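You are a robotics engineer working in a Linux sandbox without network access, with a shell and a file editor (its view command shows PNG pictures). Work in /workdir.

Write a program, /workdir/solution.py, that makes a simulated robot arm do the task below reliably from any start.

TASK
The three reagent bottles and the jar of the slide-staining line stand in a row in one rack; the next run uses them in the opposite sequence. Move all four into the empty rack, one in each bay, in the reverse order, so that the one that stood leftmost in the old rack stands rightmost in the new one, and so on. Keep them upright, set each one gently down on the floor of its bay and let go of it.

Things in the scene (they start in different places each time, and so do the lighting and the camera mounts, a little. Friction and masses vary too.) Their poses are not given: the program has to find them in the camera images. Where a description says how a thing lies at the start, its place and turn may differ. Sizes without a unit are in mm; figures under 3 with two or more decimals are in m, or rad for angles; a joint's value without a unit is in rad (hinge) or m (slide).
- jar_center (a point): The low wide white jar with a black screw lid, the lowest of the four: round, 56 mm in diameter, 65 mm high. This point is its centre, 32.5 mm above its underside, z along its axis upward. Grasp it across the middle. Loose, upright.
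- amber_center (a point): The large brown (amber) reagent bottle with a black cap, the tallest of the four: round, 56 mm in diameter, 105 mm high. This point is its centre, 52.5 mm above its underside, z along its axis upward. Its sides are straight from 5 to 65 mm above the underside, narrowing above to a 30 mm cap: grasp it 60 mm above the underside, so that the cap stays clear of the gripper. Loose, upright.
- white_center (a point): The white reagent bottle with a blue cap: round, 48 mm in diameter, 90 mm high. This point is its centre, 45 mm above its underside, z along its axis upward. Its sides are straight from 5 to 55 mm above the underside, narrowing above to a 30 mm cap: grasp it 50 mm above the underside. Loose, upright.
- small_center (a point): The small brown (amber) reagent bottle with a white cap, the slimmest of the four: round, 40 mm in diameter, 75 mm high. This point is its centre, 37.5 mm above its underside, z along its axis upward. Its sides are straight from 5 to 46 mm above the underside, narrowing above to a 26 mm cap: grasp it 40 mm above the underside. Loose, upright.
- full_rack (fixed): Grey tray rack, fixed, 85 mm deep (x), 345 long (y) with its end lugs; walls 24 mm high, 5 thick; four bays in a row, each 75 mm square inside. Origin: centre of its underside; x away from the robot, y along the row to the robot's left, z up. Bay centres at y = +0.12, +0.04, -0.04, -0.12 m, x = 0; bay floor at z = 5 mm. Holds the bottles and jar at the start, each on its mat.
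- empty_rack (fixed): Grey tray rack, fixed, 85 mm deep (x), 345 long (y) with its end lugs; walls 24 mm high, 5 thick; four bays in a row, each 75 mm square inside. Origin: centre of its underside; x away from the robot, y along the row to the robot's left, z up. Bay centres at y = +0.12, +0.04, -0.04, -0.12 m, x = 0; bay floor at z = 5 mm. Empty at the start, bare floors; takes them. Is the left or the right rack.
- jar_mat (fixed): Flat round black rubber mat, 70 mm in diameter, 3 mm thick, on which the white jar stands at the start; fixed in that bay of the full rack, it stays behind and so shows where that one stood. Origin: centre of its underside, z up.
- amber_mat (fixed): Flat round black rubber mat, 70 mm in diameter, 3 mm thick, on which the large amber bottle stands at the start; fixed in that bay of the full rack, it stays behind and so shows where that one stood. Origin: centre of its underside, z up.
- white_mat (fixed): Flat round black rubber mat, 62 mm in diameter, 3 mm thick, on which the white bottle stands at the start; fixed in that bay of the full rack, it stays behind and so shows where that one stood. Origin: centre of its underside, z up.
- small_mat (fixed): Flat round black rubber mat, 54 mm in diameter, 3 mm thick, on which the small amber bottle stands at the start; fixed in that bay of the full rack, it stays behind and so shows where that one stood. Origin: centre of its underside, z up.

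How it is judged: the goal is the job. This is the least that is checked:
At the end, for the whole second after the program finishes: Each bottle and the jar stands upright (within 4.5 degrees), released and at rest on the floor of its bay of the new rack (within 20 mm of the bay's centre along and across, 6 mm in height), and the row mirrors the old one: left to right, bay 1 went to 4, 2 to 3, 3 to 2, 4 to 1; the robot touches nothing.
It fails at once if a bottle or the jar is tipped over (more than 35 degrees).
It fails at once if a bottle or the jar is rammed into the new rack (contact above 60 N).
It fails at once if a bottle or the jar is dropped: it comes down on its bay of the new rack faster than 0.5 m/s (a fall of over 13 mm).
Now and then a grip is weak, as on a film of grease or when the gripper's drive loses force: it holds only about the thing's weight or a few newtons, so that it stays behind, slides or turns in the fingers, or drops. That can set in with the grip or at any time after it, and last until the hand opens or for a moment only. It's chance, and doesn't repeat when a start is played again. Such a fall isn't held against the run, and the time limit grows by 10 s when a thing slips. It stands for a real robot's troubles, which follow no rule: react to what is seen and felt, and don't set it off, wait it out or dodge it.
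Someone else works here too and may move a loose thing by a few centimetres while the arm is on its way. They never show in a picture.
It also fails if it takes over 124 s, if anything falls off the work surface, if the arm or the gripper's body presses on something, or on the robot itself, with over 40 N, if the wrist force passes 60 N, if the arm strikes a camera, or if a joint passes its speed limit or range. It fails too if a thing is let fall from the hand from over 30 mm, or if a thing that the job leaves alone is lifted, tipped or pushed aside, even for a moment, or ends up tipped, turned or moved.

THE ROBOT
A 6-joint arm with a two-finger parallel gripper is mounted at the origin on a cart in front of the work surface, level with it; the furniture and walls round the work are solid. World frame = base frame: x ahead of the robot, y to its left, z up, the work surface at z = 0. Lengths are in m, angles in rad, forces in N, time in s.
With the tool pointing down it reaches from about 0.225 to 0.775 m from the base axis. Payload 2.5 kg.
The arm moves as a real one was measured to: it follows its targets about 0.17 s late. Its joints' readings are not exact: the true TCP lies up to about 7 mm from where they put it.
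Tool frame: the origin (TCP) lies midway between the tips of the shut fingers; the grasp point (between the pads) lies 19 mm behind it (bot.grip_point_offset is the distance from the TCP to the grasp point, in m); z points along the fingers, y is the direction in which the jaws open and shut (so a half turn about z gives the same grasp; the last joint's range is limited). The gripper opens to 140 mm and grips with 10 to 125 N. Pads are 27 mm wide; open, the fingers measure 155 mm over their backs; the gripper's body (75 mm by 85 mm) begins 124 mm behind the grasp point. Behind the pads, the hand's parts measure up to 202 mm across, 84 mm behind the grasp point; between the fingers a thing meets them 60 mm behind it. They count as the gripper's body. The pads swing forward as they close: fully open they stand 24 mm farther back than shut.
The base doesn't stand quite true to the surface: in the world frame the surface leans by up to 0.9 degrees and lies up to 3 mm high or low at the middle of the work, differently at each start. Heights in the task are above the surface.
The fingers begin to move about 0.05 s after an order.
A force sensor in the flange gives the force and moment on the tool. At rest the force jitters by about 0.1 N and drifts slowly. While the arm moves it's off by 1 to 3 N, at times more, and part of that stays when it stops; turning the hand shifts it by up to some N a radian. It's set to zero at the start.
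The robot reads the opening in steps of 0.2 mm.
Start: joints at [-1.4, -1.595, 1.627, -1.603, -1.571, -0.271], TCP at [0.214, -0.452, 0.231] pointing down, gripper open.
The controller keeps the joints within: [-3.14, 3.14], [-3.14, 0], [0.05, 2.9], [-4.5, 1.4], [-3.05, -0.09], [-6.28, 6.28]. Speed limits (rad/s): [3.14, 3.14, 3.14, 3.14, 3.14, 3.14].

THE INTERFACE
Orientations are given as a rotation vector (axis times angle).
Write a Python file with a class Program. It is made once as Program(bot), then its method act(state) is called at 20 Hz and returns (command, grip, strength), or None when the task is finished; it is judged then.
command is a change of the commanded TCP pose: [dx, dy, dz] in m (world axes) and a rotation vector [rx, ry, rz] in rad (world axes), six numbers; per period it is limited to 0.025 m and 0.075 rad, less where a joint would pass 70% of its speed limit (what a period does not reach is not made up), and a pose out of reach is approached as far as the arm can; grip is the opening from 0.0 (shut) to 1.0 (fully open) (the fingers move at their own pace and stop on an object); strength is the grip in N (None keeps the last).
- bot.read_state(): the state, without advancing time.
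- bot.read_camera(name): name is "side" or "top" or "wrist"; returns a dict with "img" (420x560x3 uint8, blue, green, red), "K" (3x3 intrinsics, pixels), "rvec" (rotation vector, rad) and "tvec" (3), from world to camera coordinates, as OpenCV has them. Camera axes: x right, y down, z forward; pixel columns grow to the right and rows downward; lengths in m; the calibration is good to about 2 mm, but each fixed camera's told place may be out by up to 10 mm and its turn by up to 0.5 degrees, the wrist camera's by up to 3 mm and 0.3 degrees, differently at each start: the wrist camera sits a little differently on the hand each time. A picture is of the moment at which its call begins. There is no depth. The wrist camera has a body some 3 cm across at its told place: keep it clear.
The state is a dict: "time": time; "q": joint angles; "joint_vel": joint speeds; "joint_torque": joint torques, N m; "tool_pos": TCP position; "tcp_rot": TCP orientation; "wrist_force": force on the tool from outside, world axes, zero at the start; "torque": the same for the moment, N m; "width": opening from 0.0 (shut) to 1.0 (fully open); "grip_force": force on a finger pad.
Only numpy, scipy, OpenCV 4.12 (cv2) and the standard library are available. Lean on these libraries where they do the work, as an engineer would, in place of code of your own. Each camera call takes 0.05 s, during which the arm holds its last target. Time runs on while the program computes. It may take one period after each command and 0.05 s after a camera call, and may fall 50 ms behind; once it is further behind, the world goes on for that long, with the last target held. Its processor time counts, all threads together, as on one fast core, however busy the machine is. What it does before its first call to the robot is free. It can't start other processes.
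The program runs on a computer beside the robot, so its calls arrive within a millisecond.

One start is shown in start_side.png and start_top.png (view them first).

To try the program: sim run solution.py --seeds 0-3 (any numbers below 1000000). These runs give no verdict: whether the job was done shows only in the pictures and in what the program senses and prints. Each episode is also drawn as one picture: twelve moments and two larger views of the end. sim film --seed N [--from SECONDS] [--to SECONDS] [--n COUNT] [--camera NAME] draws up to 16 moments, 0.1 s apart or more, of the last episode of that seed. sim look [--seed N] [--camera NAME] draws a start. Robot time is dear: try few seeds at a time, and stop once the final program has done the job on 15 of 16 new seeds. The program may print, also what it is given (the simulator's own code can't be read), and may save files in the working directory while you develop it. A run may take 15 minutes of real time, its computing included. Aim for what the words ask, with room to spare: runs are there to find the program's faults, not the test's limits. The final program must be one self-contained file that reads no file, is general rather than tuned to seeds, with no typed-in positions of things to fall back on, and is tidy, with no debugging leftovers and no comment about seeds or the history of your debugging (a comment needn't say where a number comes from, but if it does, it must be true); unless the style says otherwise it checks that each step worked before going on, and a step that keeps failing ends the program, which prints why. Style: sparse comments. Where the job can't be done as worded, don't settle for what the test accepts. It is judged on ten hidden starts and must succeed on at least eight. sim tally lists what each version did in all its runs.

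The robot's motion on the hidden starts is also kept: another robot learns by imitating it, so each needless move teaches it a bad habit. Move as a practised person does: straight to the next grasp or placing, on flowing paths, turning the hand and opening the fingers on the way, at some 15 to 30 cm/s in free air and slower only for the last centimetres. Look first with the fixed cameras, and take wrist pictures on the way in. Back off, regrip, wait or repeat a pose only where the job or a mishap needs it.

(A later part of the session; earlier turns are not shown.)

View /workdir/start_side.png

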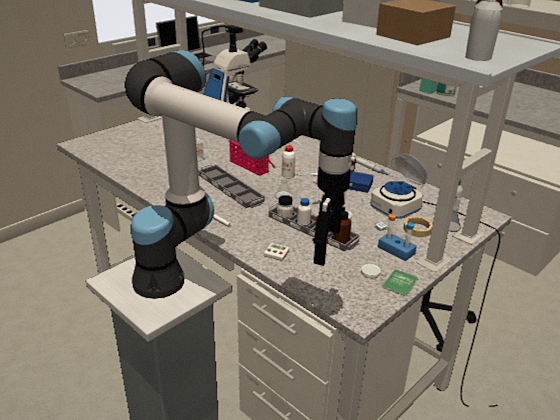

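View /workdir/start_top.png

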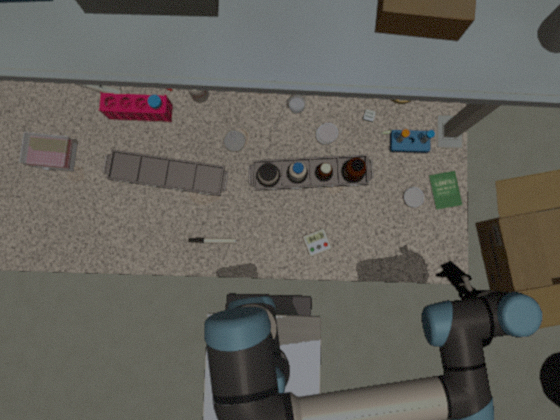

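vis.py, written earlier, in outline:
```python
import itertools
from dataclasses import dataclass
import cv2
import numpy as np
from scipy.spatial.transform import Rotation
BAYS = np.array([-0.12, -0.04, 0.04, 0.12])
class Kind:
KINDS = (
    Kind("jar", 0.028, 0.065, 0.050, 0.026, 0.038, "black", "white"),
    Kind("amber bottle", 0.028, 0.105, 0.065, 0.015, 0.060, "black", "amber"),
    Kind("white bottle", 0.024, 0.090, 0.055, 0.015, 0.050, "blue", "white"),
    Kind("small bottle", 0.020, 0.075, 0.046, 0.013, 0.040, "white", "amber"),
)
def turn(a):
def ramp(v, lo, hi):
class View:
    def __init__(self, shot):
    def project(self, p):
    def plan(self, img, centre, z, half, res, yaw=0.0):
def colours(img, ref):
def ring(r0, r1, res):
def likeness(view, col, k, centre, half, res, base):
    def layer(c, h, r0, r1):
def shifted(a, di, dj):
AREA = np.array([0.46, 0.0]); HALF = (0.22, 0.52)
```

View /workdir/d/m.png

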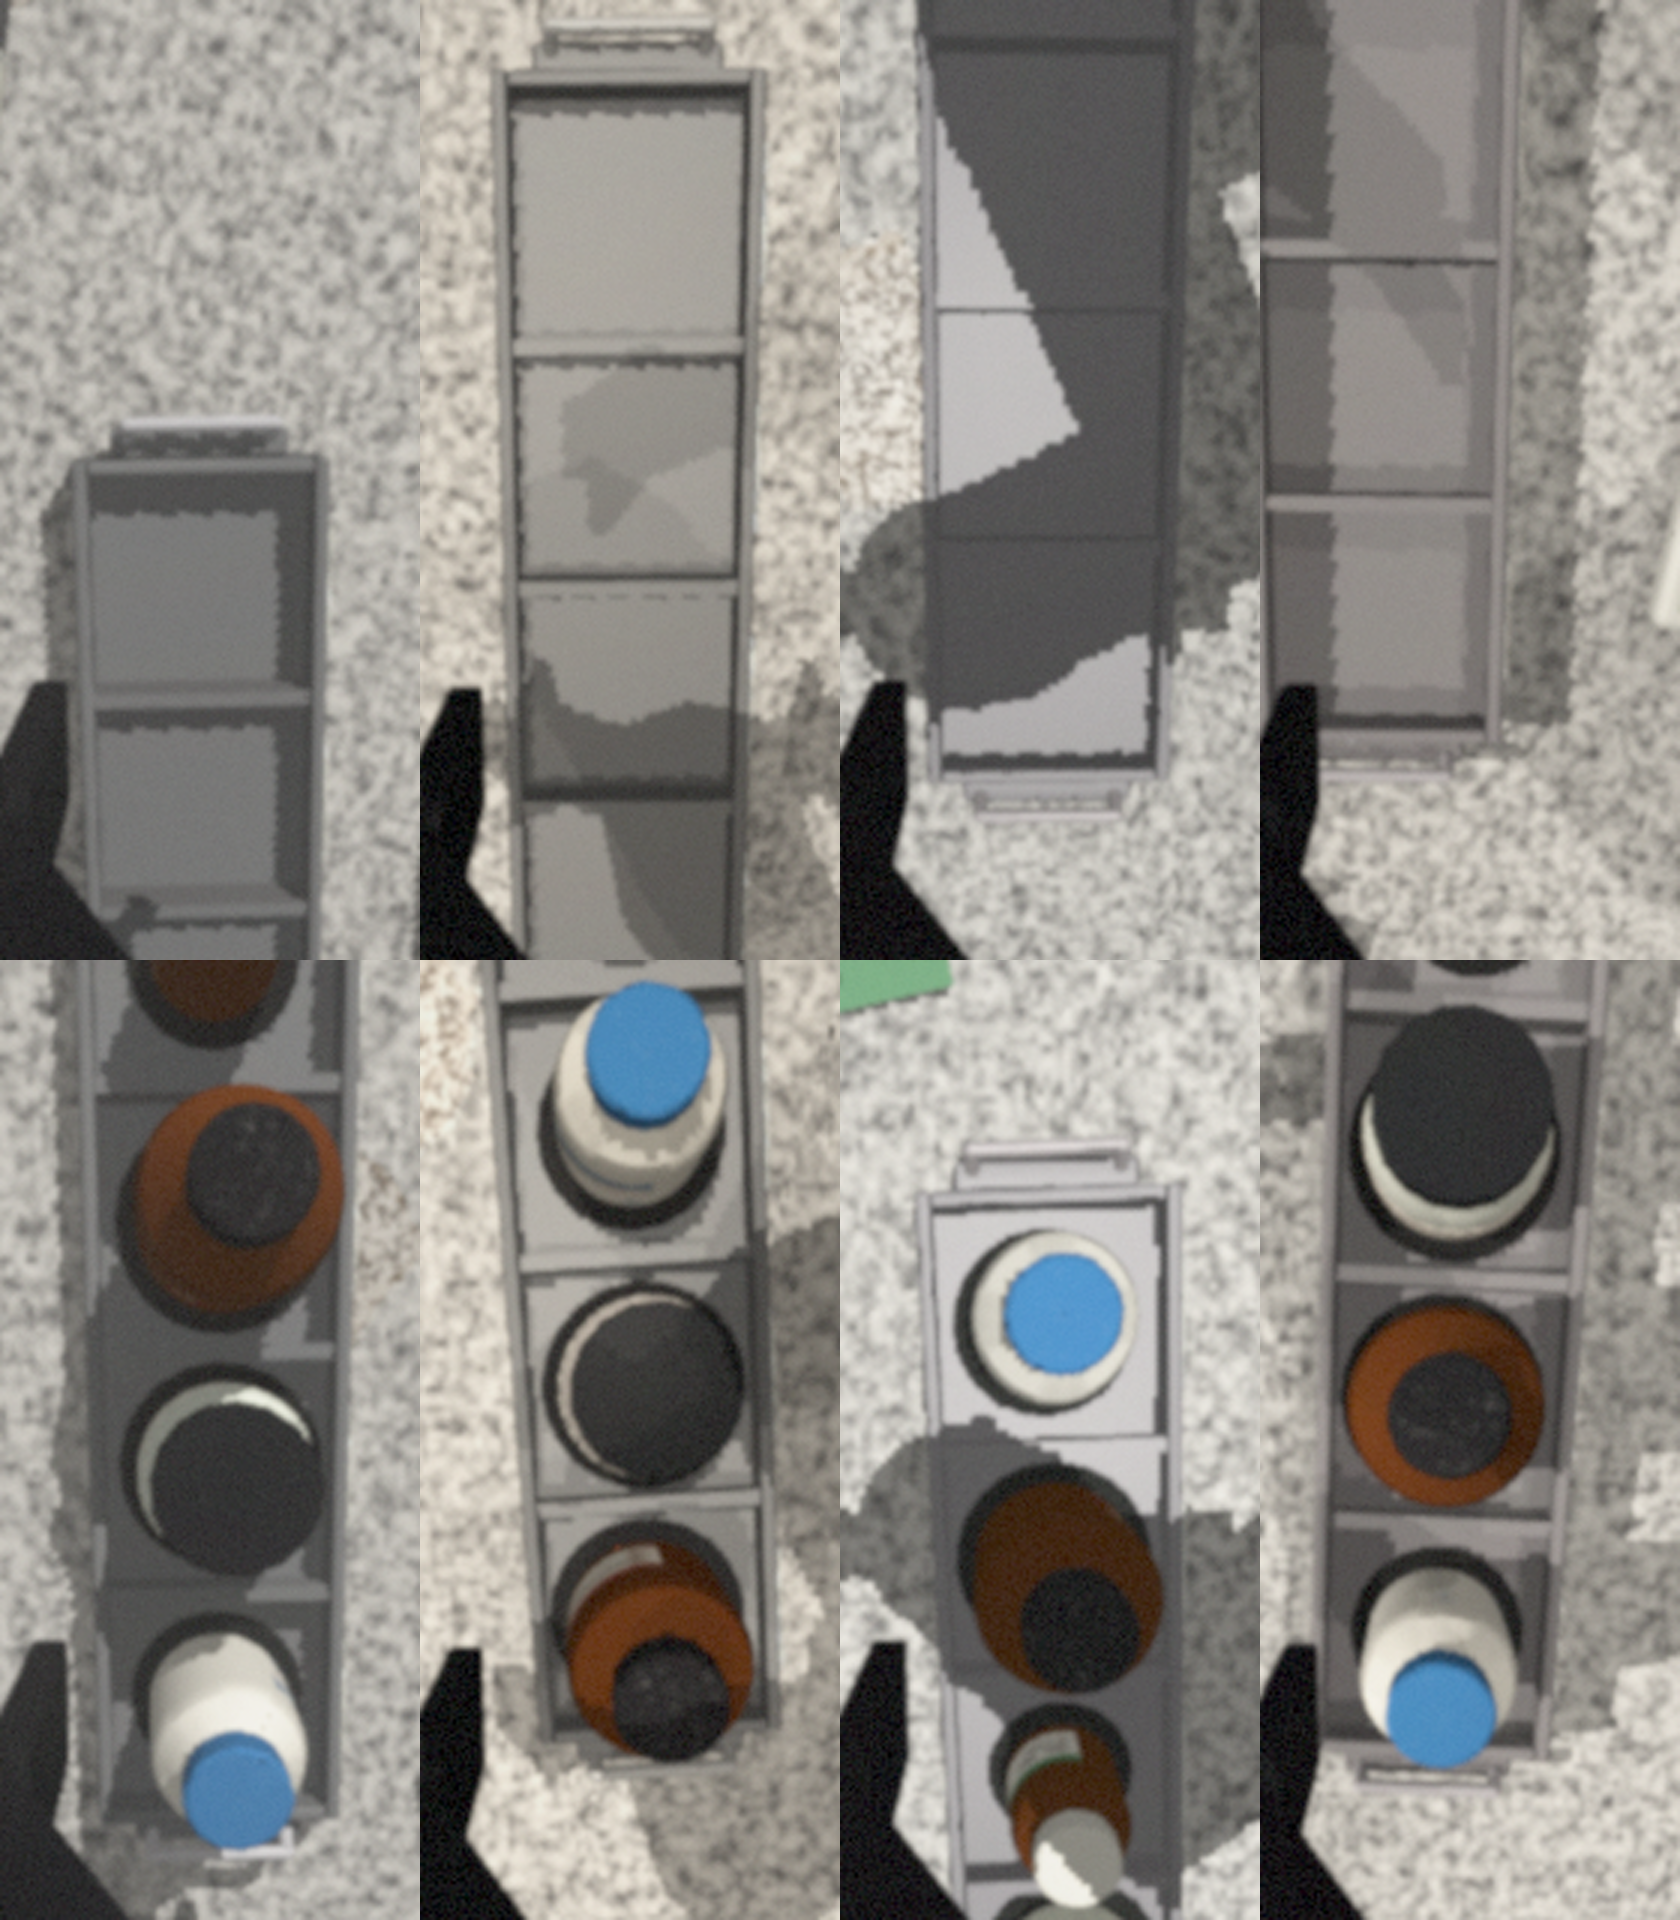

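```bash
cd /workdir; cat > vis2.py <<'E'
from vis import *
RIM=.024; FLOOR=.005
def sample(self, img, pts):
    uv = self.project(pts.reshape(-1, pts.shape[-2], 3)).astype(np.float32)
    out = cv2.remap(img, uv, None, cv2.INTER_LINEAR, borderValue=np.nan)
    return out.reshape(pts.shape[:-1])
View.sample=sample
def prep(v):
    f=cv2.GaussianBlur(v.img.astype(np.float32),(0,0),.8)
    b,g,r=cv2.split(f); lum=(b+g+r)/3
    L=np.log(lum+10)
    hand=(lum<.13*np.median(lum[:220:4,::4])); hand[:215]=False
    v.grey=np.where(cv2.dilate(hand.astype(np.uint8),np.ones((7,7)))>0,np.nan,L).astype(np.float32)
    v.ch={'white':L,'black':-L,'amber':1.5*np.log((r+15)/(b+15)),'blue':np.log((b+15)/(r+15))}
def rack_edges():
    E=[]
    along=np.linspace(-.028,.028,5)
    def add(mid,n,z,signed,floor=False):
        n=np.array(n,float)
        p=np.array(mid)+along[:,None]*n[::-1]
        E.append((np.c_[np.r_[p+.0012*n,p-.0012*n],np.full(10,z)],n,signed,floor))
    for b in BAYS:
        for n in ((1,0),(-1,0),(0,1),(0,-1)):
            n=np.array(n)
            add((0,b)+.0375*n,n,RIM,True)
            add((0,b)+.0375*n,-n,FLOOR,True,True)
            if n[0] or abs(b+.04*n[1])>.15: add((0,b)+.0425*n,n,RIM,False)
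    return [np.array(x) for x in zip(*E)]
PTS,NRM,SIGNED,FOOT=rack_edges()
def rack_score(views,poses,use=True):
    c,s=np.cos(poses[:,3:]),np.sin(poses[:,3:])
    total=0;cnt=0
    for v in views:
        m=poses.mean(0); eye=turn(-m[3])@(v.eye[:2]-m[:2])
        sel=use&(~FOOT|(((eye-PTS[:,2,:2])*NRM).sum(1)>.04))
        p=PTS[sel].reshape(-1,3)
        w=np.stack([c*p[:,0]-s*p[:,1],s*p[:,0]+c*p[:,1],0*c+p[:,2]],-1)+poses[:,None,:3]
        g=v.sample(v.grey,w).reshape(len(poses),-1,2,5)
        d=g[:,:,0]-g[:,:,1]
        cnt+=np.isfinite(d).mean(2).sum(1)
        d=np.nan_to_num(d)
        d=(d/(np.abs(d)+.12)).mean(2)
        total=total+np.where(SIGNED[sel],np.maximum(d,-.3*d),np.abs(d)).sum(1)
    return total,cnt
def grid(*axes):
    return np.stack(np.meshgrid(*axes,indexing='ij'),-1).reshape(-1,len(axes))
def steps(r,s): return np.arange(-round(r/s),round(r/s)+1)*s
def fit_rack(views,pose,reach):
    def best(d,use=True):
        d[:,:2]=d[:,:2]@turn(pose[3]).T
        s,c=rack_score(views,pose+d,use)
        i=s.argmax()
        return pose+d[i],s[i],c[i]
    side=NRM[:,0]!=0
    pose,*_=best(grid(steps(reach,.0015),[0],[0],steps(reach*2,.012)),side)
    pose,*_=best(grid([0],steps(reach,.0015),steps(.012,.004),[0]),~side)
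    for k in (1,1,.5,.5,.25):
        pose,s,c=best(grid(*[steps(1,1)*k*u for u in (.001,.001,.003,.006)]))
    return pose,s,c

CAPH={'jar':.014,'amber bottle':.016,'white bottle':.014,'small bottle':.012}
def outline(k,foot,eye):
    discs=[(k.height-.001,k.cap_radius,k.cap,1),(k.height-CAPH[k.name],k.cap_radius,k.cap,1),(k.shoulder,k.radius,k.body,0),(.004,k.radius,k.body,0)]
    a=np.linspace(0,2*np.pi,48,endpoint=False); n=np.c_[np.cos(a),np.sin(a),0*a]
    e=eye-foot; out=[]
    for i,(h,r,c,part) in enumerate(discs):
        p=n*r+(0,0,h); keep=np.ones(len(p),bool)
        for j,(h2,r2,_,part2) in enumerate(discs):
            if j!=i and part2>=part:
                q=p+(e-p)*(h2-h)/(e[2]-h)
                keep&=np.hypot(q[:,0],q[:,1])>r2
        out.append((c,p[keep],n[keep]))
    return out
def cont_score(v,k,feet):
    tot=0;cnt=0
    for c,p,n in outline(k,feet.mean(0),v.eye):
        if len(p):
            d=np.nan_to_num(v.sample(v.ch[c],feet[:,None]+p-.0012*n)-v.sample(v.ch[c],feet[:,None]+p+.0012*n))
            tot=tot+(d/(np.abs(d)+.3)).sum(1);cnt+=len(p)
    return tot/cnt
def fit_cont(v,k,foot,reach,zr=0):
    for r,s in ((reach,.0015),(.0015,.0005)):
        f=foot+grid(steps(r,s),steps(r,s),steps(zr,.002)); sc=cont_score(v,k,f); foot=f[sc.argmax()]
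    return foot,sc.max()
E
cat > t2.py <<'E'
from vis2 import *
import pickle,glob,time
cv2.setNumThreads(1)
np.set_printoptions(precision=1,suppress=True,linewidth=200)
for f in sorted(glob.glob('d/fly*')):
    top,(order,yaw,c,spots,e),shots,log=pickle.load(open(f,'rb'))
    V=[View(s) for s,_ in shots]
    for v in V: prep(v)
    for name,p0 in (('empty',np.r_[e[1],0,e[2]]),('full',np.r_[c,0,yaw])):
        vs=[v for v in V if np.linalg.norm(v.eye[:2]+(0,.04)-p0[:2])<.22]
        P,s,n=fit_rack(vs,p0,.03);print(f,name,(P-p0)*1000,'%.2f'%(s/n))
        for v in vs[::2]:
            t=time.time();p,s,n=fit_rack([v],p0,.03);print('   ',(v.eye-P[:3])*1000,(p-P)*1000,'%.1f %.1f %.2f  t%.3f'%(s,n,s/n,time.time()-t))
    for b,k in zip(BAYS,order):
        foot=np.r_[P[:2]+turn(P[3])@(0,b),P[2]+.008];print(KINDS[k].name)
        for v in V:
            u=v.project(foot+(0,0,KINDS[k].height))
            if 30<u[1]<300 and 150<u[0]<380:
                t=time.time();p,s=fit_cont(v,KINDS[k],foot,.025);t=time.time()-t;p2,s2=fit_cont(v,KINDS[k],p,.004,.014);print('     ',u,(p-foot)*1000,'%.2f t%.3f'%(s,t),(p2-foot)*1000,'%.2f'%s2)
E
python3 t2.py
```

```text
d/fly_72895401.pkl empty [ 8.9 10.3  0.8 10.5] 0.48
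    [ 123.  -224.6  379.4] [-2.8  1.3 -4.   7.5] 8.9 17.2 0.52  t0.011
    [  49.3 -193.8  379.1] [-0.4 -0.3  0.   3. ] 10.6 20.0 0.53  t0.011
    [  34.  -109.4  379.1] [-0.   0.   0.8  6. ] 14.6 28.6 0.51  t0.010
    [  7.1  33.9 379.1] [0.7 1.4 1.8 4.5] 13.1 26.2 0.50  t0.010
d/fly_72895401.pkl full [7.5 7.  8.7 7.5] 0.42
    [ -60.4 -237.2  389.7] [ -1.1   2.5 -19.2   6. ] 5.3 11.4 0.46  t0.010
    [  15.1 -198.5  371.2] [-2.1 -0.3 -2.  13.5] 9.2 18.4 0.50  t0.010
    [  16.3 -160.2  371. ] [-1.1 -0.5 -2.7  6. ] 10.0 22.2 0.45  t0.010
    [ 16.5   2.2 371.1] [-1.3 16.3 -6.5  4.5] 10.7 29.2 0.37  t0.010
    [ 13.7  43.  370.9] [ 0.2  0.3 -0.7  0. ] 9.7 23.0 0.42  t0.010
    [-98.1  89.5 371.4] [-1.3  0.5  0.   7.5] 8.0 18.6 0.43  t0.010
    [-112.4  110.7  371. ] [  0.5  16.5 -12.8   0. ] 5.3 18.2 0.29  t0.010
small bottle
      [194.7 255.2] [-0.5 -1.   0. ] 0.46 t0.009 [-1.5 -2.   4. ] 0.47
      [262.2 238.2] [-1.  -0.5  0. ] 0.53 t0.009 [-1.5 -4.  16. ] 0.60
      [291.7 227.2] [-1.  0.  0.] 0.53 t0.009 [-0.5 -3.  14. ] 0.59
      [293.1 226. ] [-1.  0.  0.] 0.52 t0.009 [-0.5 -3.  14. ] 0.59
      [293.8 182.3] [-1.5  1.5  0. ] 0.62 t0.009 [-1.  1.  4.] 0.62
      [295.4  78.4] [-1.  -0.5  0. ] 0.66 t0.009 [-0.5  0.5  6. ] 0.67
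amber bottle
      [295.4 288.6] [-3.5 -0.5  0. ] 0.47 t0.010 [-3.5 -3.5  8. ] 0.53
      [297.1 186.7] [-4.  1.  0.] 0.48 t0.010 [-3.5  0.5  4. ] 0.48
      [298.6  69.4] [-3.5  0.5  0. ] 0.55 t0.009 [-3.5  1.   2. ] 0.56
jar
      [293.9 268.4] [-3.5 -0.5  0. ] 0.46 t0.009 [-4.   1.5 -8. ] 0.48
      [294.9 177.8] [-2.5 -0.5  0. ] 0.34 t0.008 [ -3.5   0.5 -16. ] 0.44
      [295.1 131.8] [-4.  -0.5  0. ] 0.24 t0.008 [ -3.   -0.5 -18. ] 0.29
      [292.1 128.5] [-4. -1.  0.] 0.22 t0.008 [ -3.   -0.5 -18. ] 0.28
      [233.8  99.4] [-2.5 -1.   0. ] 0.35 t0.008 [ -1.5  -1.5 -14. ] 0.48
      [163.   47.7] [-1. -1.  0.] 0.50 t0.008 [  0.5  -2.  -10. ] 0.56
      [150.5  36.5] [-1.5 -0.5  0. ] 0.50 t0.008 [  1.  -2. -10.] 0.56
white bottle
      [296.1 278. ] [-2.   1.5  0. ] 0.66 t0.009 [-2.  0.  4.] 0.67
      [296.4 233.6] [-2.  2.  0.] 0.67 t0.009 [-1.5  0.5  6. ] 0.68
      [292.9 230.5] [-2.  2.  0.] 0.67 t0.009 [-2.  1.  4.] 0.68
      [225.8 202.1] [-2.  2.  0.] 0.67 t0.009 [-2.  2.  2.] 0.67
d/fly_77768491.pkl empty [ 8.7  3.9 -3.3  7.5] 0.56
    [-105.8 -233.5  456. ] [-3.1 -2.8  4.8  3. ] 15.5 27.0 0.57  t0.011
    [  10.4 -199.8  399.8] [-0.9 -2.4  7.2  1.5] 9.8 16.4 0.60  t0.011
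    [  44.2 -186.9  383. ] [ 0.8 -2.1  8.  -3. ] 13.8 21.4 0.64  t0.011
    [ 24.6 -60.6 383.4] [ 0.8 -0.6  6.2 -1.5] 21.4 32.6 0.66  t0.011
    [  7.2  47.3 383.1] [1.6 1.3 5.5 0. ] 15.6 24.0 0.65  t0.011
    [ 12.1  88.2 383. ] [2.6 0.9 8.  3. ] 13.3 20.0 0.67  t0.011
d/fly_77768491.pkl full [ 8.1 15.7  4.5 64.5] 0.59
    [  14.2 -220.4  375.3] [ -0.4 -10.8  -2.    1.5] 7.9 16.0 0.50  t0.011
    [  15.7 -199.4  375.3] [-0.  -3.3  2.8  1.5] 10.4 17.2 0.61  t0.011
    [ 16.2 -55.5 375.5] [-0.   0.2  0.2  3. ] 19.9 29.4 0.68  t0.011
    [ 15.6  33.  375.3] [0.5 0.9 1.  1.5] 14.5 23.2 0.62  t0.011
small bottle
      [281.5 250.7] [-1.5 -1.   0. ] 0.68 t0.010 [-1.5 -1.5  2. ] 0.68
      [284.2 235.7] [-1.5 -0.5  0. ] 0.70 t0.009 [-1.5 -0.5  0. ] 0.70
      [284.3 227.3] [-1.5  0.   0. ] 0.70 t0.010 [-1. -1.  4.] 0.70
      [285.2 159.6] [-1.  0.  0.] 0.76 t0.009 [-1.  0.  2.] 0.76
      [286.1  46.9] [-1.  1.  0.] 0.61 t0.010 [-0.5  2.5  6. ] 0.63
white bottle
      [291.3 257.9] [-2. -1.  0.] 0.67 t0.010 [-2.  -1.5  2. ] 0.67
      [292.6 152.7] [-1.5 -0.5  0. ] 0.69 t0.009 [-2.  -0.5 -4. ] 0.70
      [293.2  55.8] [-2.  0.  0.] 0.66 t0.009 [-2.  -0.5 -2. ] 0.66
jar
      [296.  241.4] [-1.5  2.   0. ] 0.43 t0.008 [ -2.5   5.  -14. ] 0.52
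      [296.7 162.2] [-1.  3.  0.] 0.36 t0.008 [ -2.   3. -14.] 0.49
      [296.7 140.6] [-2.5  2.5  0. ] 0.25 t0.008 [ -2.    2.5 -18. ] 0.36
amber bottle
      [304.9 268.1] [1.5 2.  0. ] 0.63 t0.009 [1.5 1.5 2. ] 0.63
      [305.1 246.3] [1.  2.5 0. ] 0.60 t0.010 [1.5 1.5 4. ] 0.61
d/fly_78015055.pkl empty [10.2 10.8  2.3  0. ] 0.48
    [ -10.2 -211.   377.6] [-0.1 -3.8  3.5 -1.5] 10.0 19.0 0.53  t0.010
    [  -8.5 -180.5  377.6] [ 0.2 -0.5  1.5  1.5] 11.1 21.2 0.52  t0.010
    [ 12.6 -22.9 377.7] [ 1.1  0.9  4.  -1.5] 14.6 30.0 0.49  t0.011
d/fly_78015055.pkl full [ 5.6  4.7  0.8 33. ] 0.42
    [-108.  -236.5  433.4] [-0.3  0.3 -4.5  4.5] 8.6 20.4 0.42  t0.011
    [   8.5 -199.2  383.2] [ -0.4 -16.5   2.    7.5] 5.8 13.4 0.43  t0.010
    [  18.1 -178.9  379. ] [-0.4 -2.2  5.5  4.5] 8.7 17.4 0.50  t0.011
    [ 18.6 -23.3 379.2] [0.7 0.5 5.5 6. ] 12.9 26.8 0.48  t0.010
    [ 18.1  44.2 379. ] [1.2 0.3 3.3 7.5] 9.8 20.4 0.48  t0.010
    [  1.4 149.7 379.1] [1.7 2.3 7.5 4.5] 8.2 13.0 0.63  t0.010
white bottle
      [209.2 232.4] [-0.5 -1.   0. ] 0.59 t0.009 [-1. -2.  4.] 0.59
      [278.1 229.1] [ 0.  -0.5  0. ] 0.62 t0.009 [ 0. -2.  6.] 0.64
      [292.1 226.4] [ 0.  -0.5  0. ] 0.62 t0.009 [ 0.  -1.5  4. ] 0.63
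      [292.5 206.4] [ 0.  -0.5  0. ] 0.59 t0.009 [ 0. -1.  4.] 0.60
      [293.8 118.9] [ 1.  -0.5  0. ] 0.62 t0.009 [ 0.5 -1.  -6. ] 0.64
amber bottle
      [297.1 224. ] [-1.5  1.   0. ] 0.56 t0.010 [-1.5  0.   4. ] 0.57
      [298.8 108.7] [-1.  1.  0.] 0.59 t0.009 [-1.  1.  2.] 0.60
small bottle
      [298.2 207.7] [-1.  1.  0.] 0.55 t0.009 [ 0.  -1.5 12. ] 0.59
      [299.  137.3] [-1.   1.5  0. ] 0.74 t0.009 [-0.5  1.5  4. ] 0.74
      [298.9 126.9] [-0.5  1.5  0. ] 0.74 t0.009 [-0.5  1.5  4. ] 0.74
      [293.1  91.3] [-0.5  1.5  0. ] 0.71 t0.009 [-0.5  1.5  2. ] 0.72
jar
      [299.2 289.2] [-3.  0.  0.] 0.53 t0.009 [-3.5  3.  -8. ] 0.55
      [299.9 228. ] [-2.5  0.   0. ] 0.50 t0.008 [ -3.5   2.5 -12. ] 0.55
      [299.8 219. ] [-2.5  0.   0. ] 0.49 t0.008 [ -3.5   2.5 -14. ] 0.55
      [296.5 188.2] [-3.  0.  0.] 0.41 t0.008 [ -3.   2. -16.] 0.46
      [278.8  95.1] [-2.  0.  0.] 0.26 t0.008 [ -2.   0. -16.] 0.36
d/fly_82641234.pkl empty [ 12.8  -2.9   4.  -34.5] 0.31
    [-101.1 -214.8  430.2] [20.4  3.4 -3.3 75. ] 11.0 26.6 0.41  t0.011
    [  25. -186.  380.] [-3.3 -4.7  8.7 27. ] 6.4 19.0 0.34  t0.011
    [  33.4 -166.7  375.7] [-0.8 -2.1  6.5 -1.5] 7.4 22.6 0.33  t0.011
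    [ 13.5 -12.3 376. ] [-1.9 -0.9  1.  27. ] 9.6 29.2 0.33  t0.011
    [  4.3  54.6 375.8] [-1.5 -0.6  4.8 22.5] 7.9 22.0 0.36  t0.011
    [ 46.8 135.6 375.9] [ 5.1  1.5  8.  42. ] 5.2 14.0 0.37  t0.010
d/fly_82641234.pkl full [ 14.7   4.8   2.3 -48. ] 0.49
    [   1.5 -210.8  377.6] [-0.8 -0.5 -1.3  1.5] 7.3 13.6 0.54  t0.010
    [   9.  -188.4  377.5] [-1.  -0.8 -1.5  3. ] 9.7 17.2 0.57  t0.010
    [  9.5 -44.4 377.6] [0.8 0.5 4.  1.5] 15.1 30.0 0.50  t0.011
    [  9.   44.  377.5] [ 1.1  1.2  4.  -1.5] 12.0 22.4 0.53  t0.010
small bottle
      [282.1 239.3] [-1.5  1.5  0. ] 0.65 t0.009 [-1.5 -2.5 12. ] 0.68
      [292.  222.6] [-1.5  1.5  0. ] 0.66 t0.009 [-1.  -1.5 12. ] 0.69
      [292.3 214.1] [-1.5  1.5  0. ] 0.66 t0.009 [-1.  -1.5 12. ] 0.69
      [293.4 145.7] [-1.5  1.   0. ] 0.75 t0.009 [-1.   0.5 10. ] 0.77
      [294.8  31.9] [-1.  0.  0.] 0.68 t0.009 [-0.5  2.5 10. ] 0.69
jar
      [286.8 295.2] [0.5 0.  0. ] 0.47 t0.008 [ 0.5  2.5 -8. ] 0.50
      [287.6 235.7] [ 1. -1.  0.] 0.44 t0.008 [  0.5   2.5 -14. ] 0.53
      [288.5 137.6] [0.5 0.5 0. ] 0.21 t0.008 [  1.5   0.  -18. ] 0.31
      [288.9  48.2] [ 2.  -0.5  0. ] 0.49 t0.008 [  1.   -2.5 -14. ] 0.58
amber bottle
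      [284.7 242.4] [ 1.  -0.5  0. ] 0.50 t0.009 [ 1.5 -3.  12. ] 0.54
      [284.9 151.5] [1. 0. 0.] 0.56 t0.009 [ 1.5 -0.5  8. ] 0.57
      [284.7 126.6] [1.  0.5 0. ] 0.56 t0.008 [1.5 0.5 6. ] 0.57
white bottle
      [279.1 247.9] [-0.5  3.5  0. ] 0.69 t0.009 [-0.5  1.   8. ] 0.71
      [279. 227.] [-0.5  3.5  0. ] 0.69 t0.009 [-0.5  1.5  8. ] 0.71
```

```bash
cd /workdir; cat > t3.py <<'E'
from vis2 import *
import vis2,pickle,glob,dataclasses
np.set_printoptions(precision=2,suppress=True,linewidth=200)
obs=[];tiles=[];RK=[]
for f in sorted(glob.glob('d/fly*')):
    top,(order,yaw,c,spots,e),shots,log=pickle.load(open(f,'rb'))
    V=[View(s) for s,_ in shots]
    for v in V: prep(v)
    for name,p0 in (('empty',np.r_[e[1],0,e[2]]),('full',np.r_[c,0,yaw])):
        vs=[v for v in V if np.linalg.norm(v.eye[:2]+(0,.04)-p0[:2])<.16]
        P,s,n=fit_rack(vs,p0,.03);RK.append((vs,P))
        if name=='empty':
            v=vs[len(vs)//2];im=cv2.resize(v.img,None,fx=3,fy=3,interpolation=cv2.INTER_CUBIC)
            p=(PTS[~FOOT,:5]+PTS[~FOOT,5:]).reshape(-1,3)/2; w=np.c_[p[:,:2]@turn(P[3]).T,p[:,2]]+P[:3]
            for u in v.project(w): cv2.circle(im,((u+.5)*3).astype(int).tolist(),1,(0,0,255),-1)
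            tiles.append(im[:1000,640:1080])
    for b,k in zip(BAYS,order):
        foot=np.r_[P[:2]+turn(P[3])@(0,b),P[2]+.008]
        for v in V:
            u=v.project(foot+(0,0,KINDS[k].height))
            if 30<u[1]<280 and 250<u[0]<380: obs.append((k,v,fit_cont(v,KINDS[k],foot,.02)[0]))
cv2.imwrite('d/m.png',np.hstack(tiles))
for k in range(4):
    K=KINDS[k]
    def ev(K): return np.mean([fit_cont(v,K,f,.003)[1] for kk,v,f in obs if kk==k])
    print(K.name,ev(K))
    for it in range(2):
      for fld,ds in (('cap_radius',steps(.003,.0005)),('shoulder',steps(.012,.003)),('caph',steps(.008,.002))):
        if fld=='caph':
            h=CAPH[K.name];r=[]
            for d in ds: CAPH[K.name]=h+d;r.append(ev(K))
            CAPH[K.name]=h+ds[np.argmax(r)]
        else:
            c=[dataclasses.replace(K,**{fld:getattr(K,fld)+d}) for d in ds];r=[ev(x) for x in c];K=c[np.argmax(r)]
    print(K,CAPH[K.name],ev(K))
E
python3 t3.py
```

View /workdir/d/m.png

```text
jar 0.35907745
Kind(name='jar', radius=0.028, height=0.065, shoulder=np.float64(0.041), cap_radius=np.float64(0.026), grasp=0.038, cap='black', body='white') 0.002 0.47498757
amber bottle 0.56219923
Kind(name='amber bottle', radius=0.028, height=0.105, shoulder=np.float64(0.062), cap_radius=np.float64(0.016), grasp=0.06, cap='black', body='amber') 0.012 0.58988255
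white bottle 0.6556264
Kind(name='white bottle', radius=0.024, height=0.09, shoulder=np.float64(0.052), cap_radius=np.float64(0.015), grasp=0.05, cap='blue', body='white') 0.01 0.6599247
small bottle 0.65798175
Kind(name='small bottle', radius=0.02, height=0.075, shoulder=np.float64(0.043), cap_radius=np.float64(0.013999999999999999), grasp=0.04, cap='white', body='amber') -0.002 0.68578666
```

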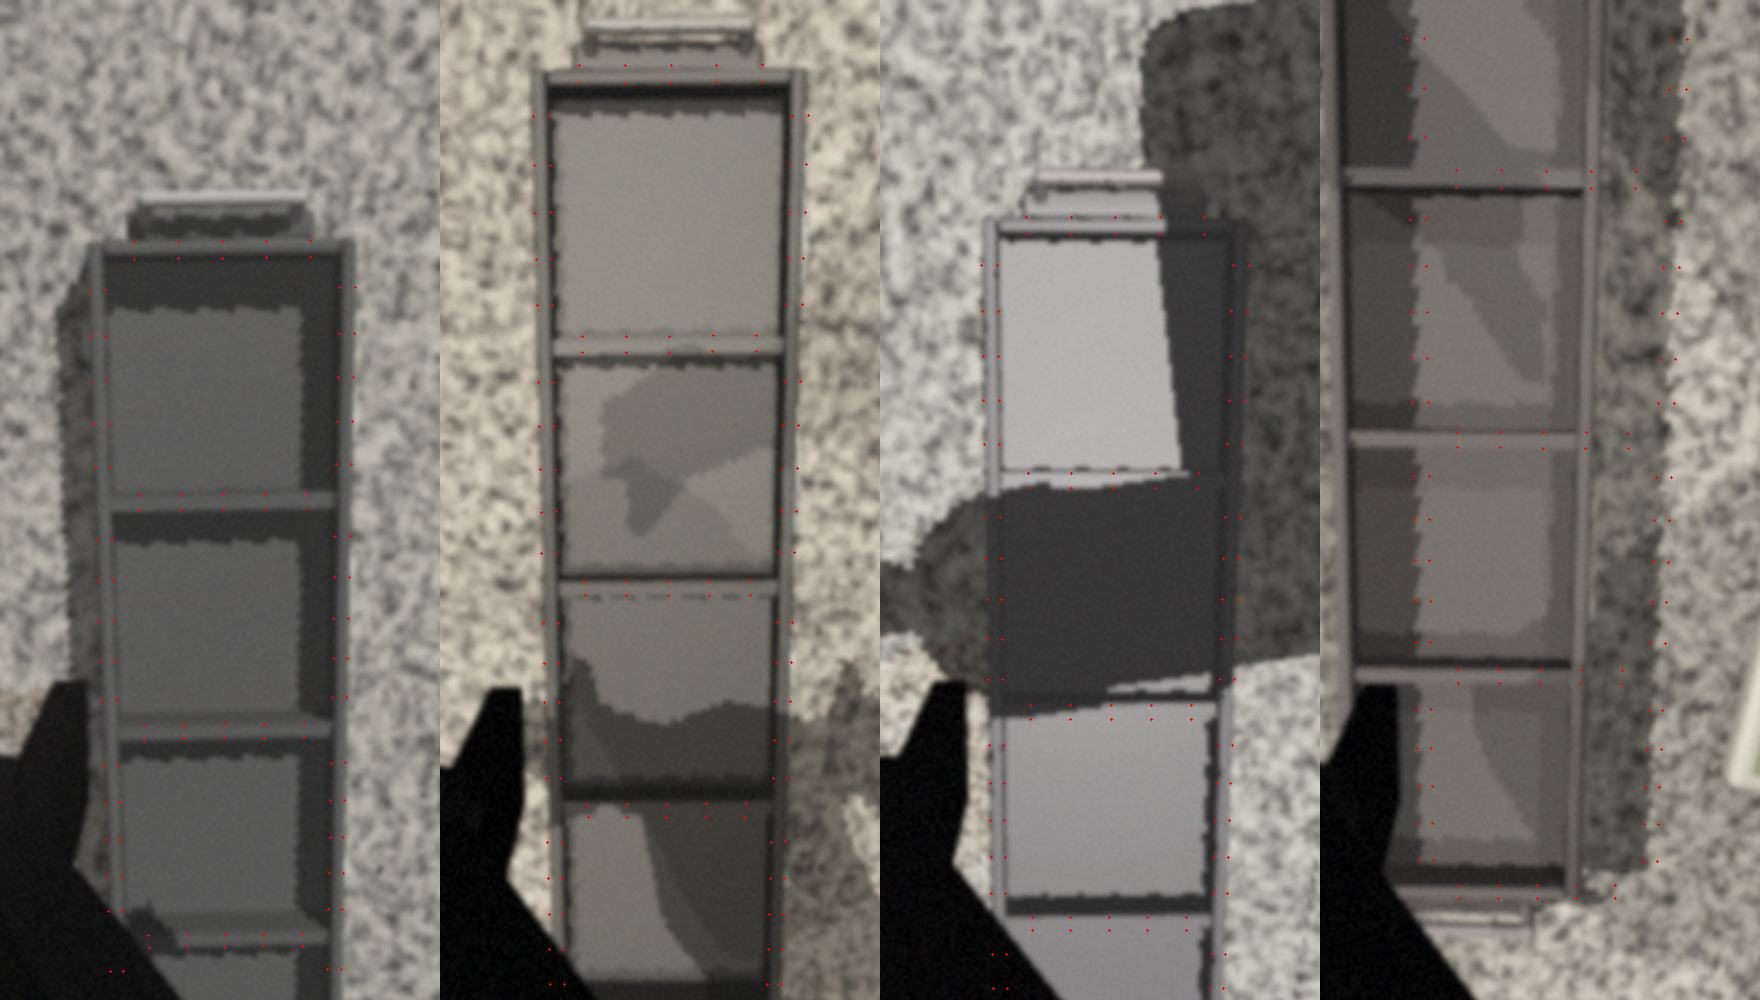

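```bash
cd /workdir; python3 - <<'E'
s=open('vis2.py').read()
s=s.replace("    v.ch=","    e=np.sqrt(np.maximum(cv2.cornerMinEigenVal(L,5,3),0)); u=np.median(e[:220:4,::4]); v.rough=np.where(np.isnan(v.grey),np.nan,e*e/(e*e+(.45*u)**2)).astype(np.float32)\n    v.ch=")
s=s.replace("d=(d/(np.abs(d)+.12)).mean(2)","d=(d/(np.abs(d)+SAT[0])).mean(2)")
s=s.replace("    return total,cnt\ndef grid","""        o=use&~SIGNED&(NRM[:,0]!=0)
        if o.any():
            p=PTS[o].copy();p[:,:,:2]+=NRM[o][:,None]*np.repeat([.003,-.003],5)[:,None];p=p.reshape(-1,3)
            w=np.stack([c*p[:,0]-s*p[:,1],s*p[:,0]+c*p[:,1],0*c+p[:,2]],-1)+poses[:,None,:3]
            g=v.sample(v.rough,w).reshape(len(poses),-1,2,5)
            total=total+SAT[1]*np.nan_to_num(g[:,:,0]-g[:,:,1]).mean(2).sum(1)
    return total,cnt
SAT=[.05,1.5]
def grid""")
open('vis2.py','w').write(s)
E
cat > t4.py <<'E'
from vis2 import *
import vis2,pickle,glob,dataclasses
np.set_printoptions(precision=1,suppress=True,linewidth=200)
R=[];obs=[];ims=[]
for f in sorted(glob.glob('d/fly*')):
    top,(order,yaw,c,spots,e),shots,log=pickle.load(open(f,'rb'))
    V=[View(s) for s,_ in shots]
    for v in V: prep(v)
    for name,p0 in (('empty',np.r_[e[1],0,e[2]]),('full',np.r_[c,0,yaw])):
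        vs=[v for v in V if np.linalg.norm(v.eye[:2]+(0,.04)-p0[:2])<.2]
        R.append((name,vs,p0))
    ims.append(np.nan_to_num(vs[3].rough)*255)
    P=fit_rack(vs,p0,.03)[0];b=BAYS[order.index(0)]
    foot=np.r_[P[:2]+turn(P[3])@(0,b),P[2]+.008]
    for v in V:
        u=v.project(foot+(0,0,.065))
        if 30<u[1]<280 and 250<u[0]<380: obs.append((v,foot))
cv2.imwrite('d/m.png',np.hstack(ims[1:]))
for sat in ((.12,0),(.05,0),(.12,1.5),(.05,1.5),(.03,1.5),(.05,3)):
    SAT[:]=sat;print(sat)
    for name,vs,p0 in R:
        P,s,n=fit_rack(vs,p0,.03)
        alt=rack_score(vs,P+grid(np.r_[-.03:-.006:.001,.006:.03:.001],[0],[0],[0]))[0].max(),rack_score(vs,P+grid([0],np.r_[-.03:-.006:.001,.006:.03:.001],[0],[0]))[0].max()
        E=np.array([fit_rack([v],p0,.03)[0]-P for v in vs])*1000
        print('  ',name,(P-p0)*1000,'%.2f margins %.2f %.2f'%(s/n,(s-alt[0])/n,(s-alt[1])/n),'max',np.abs(E).max(0),'mean',E.mean(0))
res=[]
for cr in (.0235,.024,.0245,.025,.0255,.026):
  for ch in (.008,.011,.014,.017):
    for sh in (.038,.042,.046,.05):
        CAPH['jar']=ch;K=dataclasses.replace(KINDS[0],cap_radius=cr,shoulder=sh)
        res.append((np.mean([fit_cont(v,K,f,.006)[1] for v,f in obs]),cr,ch,sh))
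print(*sorted(res)[-8:],sep='\n')
E
python3 t4.py
```

```text
(0.12, 0)
   empty [ 9.2 10.3  1.5 12. ] 0.48 margins 0.22 0.18 max [0.9 1.4 1.5 4.5] mean [-0.3  0.2 -0.2  2.8]
   full [7.5 7.  8.7 7.5] 0.42 margins 0.13 0.07 max [ 5.3 16.5 19.2 48. ] mean [-0.3  2.7 -2.7  8.9]
   empty [ 9.2  4.  -0.2  4.5] 0.58 margins 0.21 0.16 max [ 4.8  3.1 10.2 22.5] mean [-0.2 -1.1  2.3  4.8]
   full [ 8.1 15.7  4.5 64.5] 0.59 margins 0.27 0.09 max [ 0.9 10.8  2.8  4.5] mean [-0.2 -2.2 -0.2  2.4]
   empty [10.2 10.8  2.3  0. ] 0.48 margins 0.19 0.13 max [1.1 3.8 4.8 4.5] mean [ 0.4 -1.   3.2  0.3]
   full [ 5.8  4.7  3.  33. ] 0.43 margins 0.15 0.05 max [ 1.5 16.5  8.5  9. ] mean [ 0.1 -1.7  0.7  6.1]
   empty [ 12.8  -2.9   4.  -34.5] 0.31 margins 0.03 0.07 max [20.4  4.7  8.7 75. ] mean [ 0.3 -0.6  2.7 30. ]
   full [ 14.7   4.8   2.3 -48. ] 0.49 margins 0.18 0.09 max [1.1 1.8 5.8 3. ] mean [ 0.  -0.1  1.6  1.1]
(0.05, 0)
   empty [ 9.2 10.3  1.5 12. ] 0.64 margins 0.27 0.25 max [0.9 1.6 1.5 6. ] mean [-0.3  0.2 -0.6  4. ]
   full [ 7.5  7.  10.2  7.5] 0.54 margins 0.15 0.10 max [ 6.  16.7 17.8 45. ] mean [-0.1  1.3 -3.6  8.7]
   empty [ 9.   3.7 -1.   7.5] 0.70 margins 0.24 0.18 max [ 4.4  2.8  9.5 19.5] mean [ 0.  -0.8  3.   1.6]
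   full [ 8.1 15.7  4.5 64.5] 0.72 margins 0.32 0.10 max [ 0.6 10.8  2.5  3. ] mean [-0.2 -2.2 -0.5  1.7]
   empty [10.2 10.8  2.3  0. ] 0.61 margins 0.24 0.15 max [ 1.2  3.5  6.  10.5] mean [ 0.6 -0.5  3.2 -2.3]
   full [ 5.8  4.7  3.  33. ] 0.55 margins 0.18 0.06 max [ 3. 16.  6. 12.] mean [ 0.  -2.8  3.   6.4]
   empty [ 12.1  -3.2   4.8 -30. ] 0.40 margins 0.02 0.09 max [21.1  3.7  8.  70.5] mean [ 1.5 -0.4  1.  29. ]
   full [ 14.7   4.8   2.3 -48. ] 0.62 margins 0.21 0.11 max [1.3 1.8 5.  4.5] mean [-0.1 -0.1  1.3  1.3]
(0.12, 1.5)
   empty [ 8.9 10.3  0.8 13.5] 0.66 margins 0.36 0.22 max [0.6 1.8 2.3 4.5] mean [0.1 0.1 0.8 2.2]
   full [7.  7.  7.2 9. ] 0.57 margins 0.30 0.09 max [ 2.9 18.4 19.2 31.5] mean [-0.8  3.2 -3.   7. ]
   empty [ 9.2  4.  -0.2  4.5] 0.64 margins 0.24 0.17 max [ 4.8  3.1 10.2 22.5] mean [-0.2 -1.1  2.8  4.7]
   full [ 7.8 15.7  3.  64.5] 0.68 margins 0.35 0.11 max [ 0.6 11.   4.8  3. ] mean [ 0.1 -2.4  2.   1.9]
   empty [10.  10.8  2.3  0. ] 0.58 margins 0.25 0.13 max [0.7 3.5 4.  4.5] mean [ 0.1 -0.8  2.2  0.8]
   full [ 5.1  4.7 -0.8 34.5] 0.56 margins 0.28 0.06 max [ 2.6 16.2  8.8  7.5] mean [ 0.6 -1.7  3.3  5.1]
   empty [  9.4  -3.5   3.3 -19.5] 0.35 margins -0.08 0.07 max [ 8.1 10.7 10.2 16.5] mean [-0.5 -1.5  3.5  8.6]
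   full [ 15.    4.8   3.  -49.5] 0.60 margins 0.28 0.11 max [1.3 2.5 4.  4.5] mean [ 0.  -0.3  1.7  2.6]
(0.05, 1.5)
   empty [ 9.2 10.1  0.8 13.5] 0.82 margins 0.39 0.29 max [0.6 2.  2.3 3. ] mean [-0.2  0.3 -0.   2.8]
   full [7.  7.2 7.2 9. ] 0.68 margins 0.32 0.11 max [ 3.2 16.5 19.2 34.5] mean [-0.5  0.2 -1.3  4.8]
   empty [ 9.   3.7 -1.8  7.5] 0.76 margins 0.25 0.20 max [ 4.4  2.8  8.8 19.5] mean [-0.  -0.8  3.9  2.2]
   full [ 8.1 15.7  4.5 64.5] 0.81 margins 0.41 0.12 max [ 0.8 10.8  3.5  4.5] mean [-0.2 -2.3  0.4  2.6]
   empty [10.  10.8  2.3  1.5] 0.72 margins 0.28 0.15 max [0.8 3.7 4.  4.5] mean [ 0.1 -0.9  2.5 -0.8]
   full [ 5.6  5.   2.3 33. ] 0.68 margins 0.30 0.08 max [ 2.1 15.8  7.8  9. ] mean [ 0.2 -1.8  0.8  6.3]
   empty [  9.4  -3.5   2.5 -18. ] 0.44 margins -0.09 0.08 max [ 7.9 10.6 11.  22.5] mean [-0.5 -1.5  3.5  7. ]
   full [ 14.7   4.8   2.3 -48. ] 0.72 margins 0.29 0.13 max [1.3 1.7 4.7 4.5] mean [ 0.1 -0.1  1.5  1.5]
(0.03, 1.5)
   empty [ 9.2 10.1  0.8 13.5] 0.90 margins 0.41 0.31 max [0.6 2.  2.3 3. ] mean [-0.2  0.4 -0.3  2.5]
   full [7.  7.2 7.2 9. ] 0.74 margins 0.32 0.12 max [ 1.9 16.5 16.2 13.5] mean [-0.3  0.3 -0.4  3.3]
   empty [ 9.   3.7 -1.8  7.5] 0.81 margins 0.26 0.20 max [ 4.2  2.7  8.8 18. ] mean [-0.2 -0.5  3.2  1.5]
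   full [ 8.1 15.7  4.5 64.5] 0.86 margins 0.42 0.13 max [ 0.9 10.8  3.5  4.5] mean [-0.2 -2.2 -0.1  3.2]
   empty [10.  10.8  2.3  1.5] 0.79 margins 0.30 0.16 max [0.8 3.5 4.  4.5] mean [ 0.1 -0.8  2.4 -0.5]
   full [ 5.8  4.5  3.8 33. ] 0.74 margins 0.30 0.08 max [ 3.3 16.   4.2 10.5] mean [-0.1 -2.4  1.8  6.7]
   empty [  9.7  -4.    1.  -22.5] 0.49 margins -0.07 0.08 max [ 8.2 10.2 13.2 28.5] mean [-0.4 -0.1  2.9  9.4]
   full [ 14.7   4.8   2.3 -48. ] 0.77 margins 0.31 0.14 max [1.3 2.3 3.5 4.5] mean [ 0.1 -0.3  1.5  1.3]
(0.05, 3)
   empty [ 9.2 10.1  0.8 13.5] 1.00 margins 0.55 0.33 max [0.6 2.  2.3 3. ] mean [-0.2  0.3  0.1  2.3]
   full [7.  7.3 7.2 9. ] 0.84 margins 0.49 0.12 max [ 3.2 17.3 19.2 34.5] mean [-0.7  1.6 -2.1  6.9]
   empty [ 9.   3.7 -1.8  6. ] 0.82 margins 0.26 0.21 max [ 4.4  2.8  8.8 21. ] mean [ 0.  -0.8  4.4  3.8]
   full [ 7.8 15.7  3.  64.5] 0.90 margins 0.45 0.14 max [ 0.7 11.2  5.   3. ] mean [ 0.2 -2.4  2.1  1.7]
   empty [ 9.7 10.8  2.3  1.5] 0.83 margins 0.34 0.16 max [0.7 6.2 5.8 4.5] mean [ 0.1 -1.2  2.8  0.8]
   full [ 4.8  4.8 -2.3 33. ] 0.81 margins 0.47 0.10 max [ 1.9 15.3 12.  19.5] mean [ 0.2 -1.8  3.2  4.3]
   empty [  9.3  -2.1  -5.8 -15. ] 0.51 margins -0.16 0.06 max [22.9 12.5 17.8 55.5] mean [ 1.5 -2.5  9.5  8.6]
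   full [ 14.7   4.8   2.3 -48. ] 0.82 margins 0.37 0.14 max [1.3 2.8 4.7 1.5] mean [ 0.3 -0.5  2.7  0.9]
(np.float32(0.5284566), 0.0255, 0.008, 0.038)
(np.float32(0.52957016), 0.0245, 0.014, 0.038)
(np.float32(0.5314823), 0.0245, 0.011, 0.038)
(np.float32(0.532779), 0.025, 0.017, 0.038)
(np.float32(0.5338208), 0.0245, 0.008, 0.038)
(np.float32(0.5391773), 0.025, 0.014, 0.038)
(np.float32(0.54448014), 0.025, 0.011, 0.038)
(np.float32(0.5480005), 0.025, 0.008, 0.038)
[ WARN:0@1.419] global loadsave.cpp:1063 imwrite_ Unsupported depth image for selected encoder is fallbacked to CV_8U.
```

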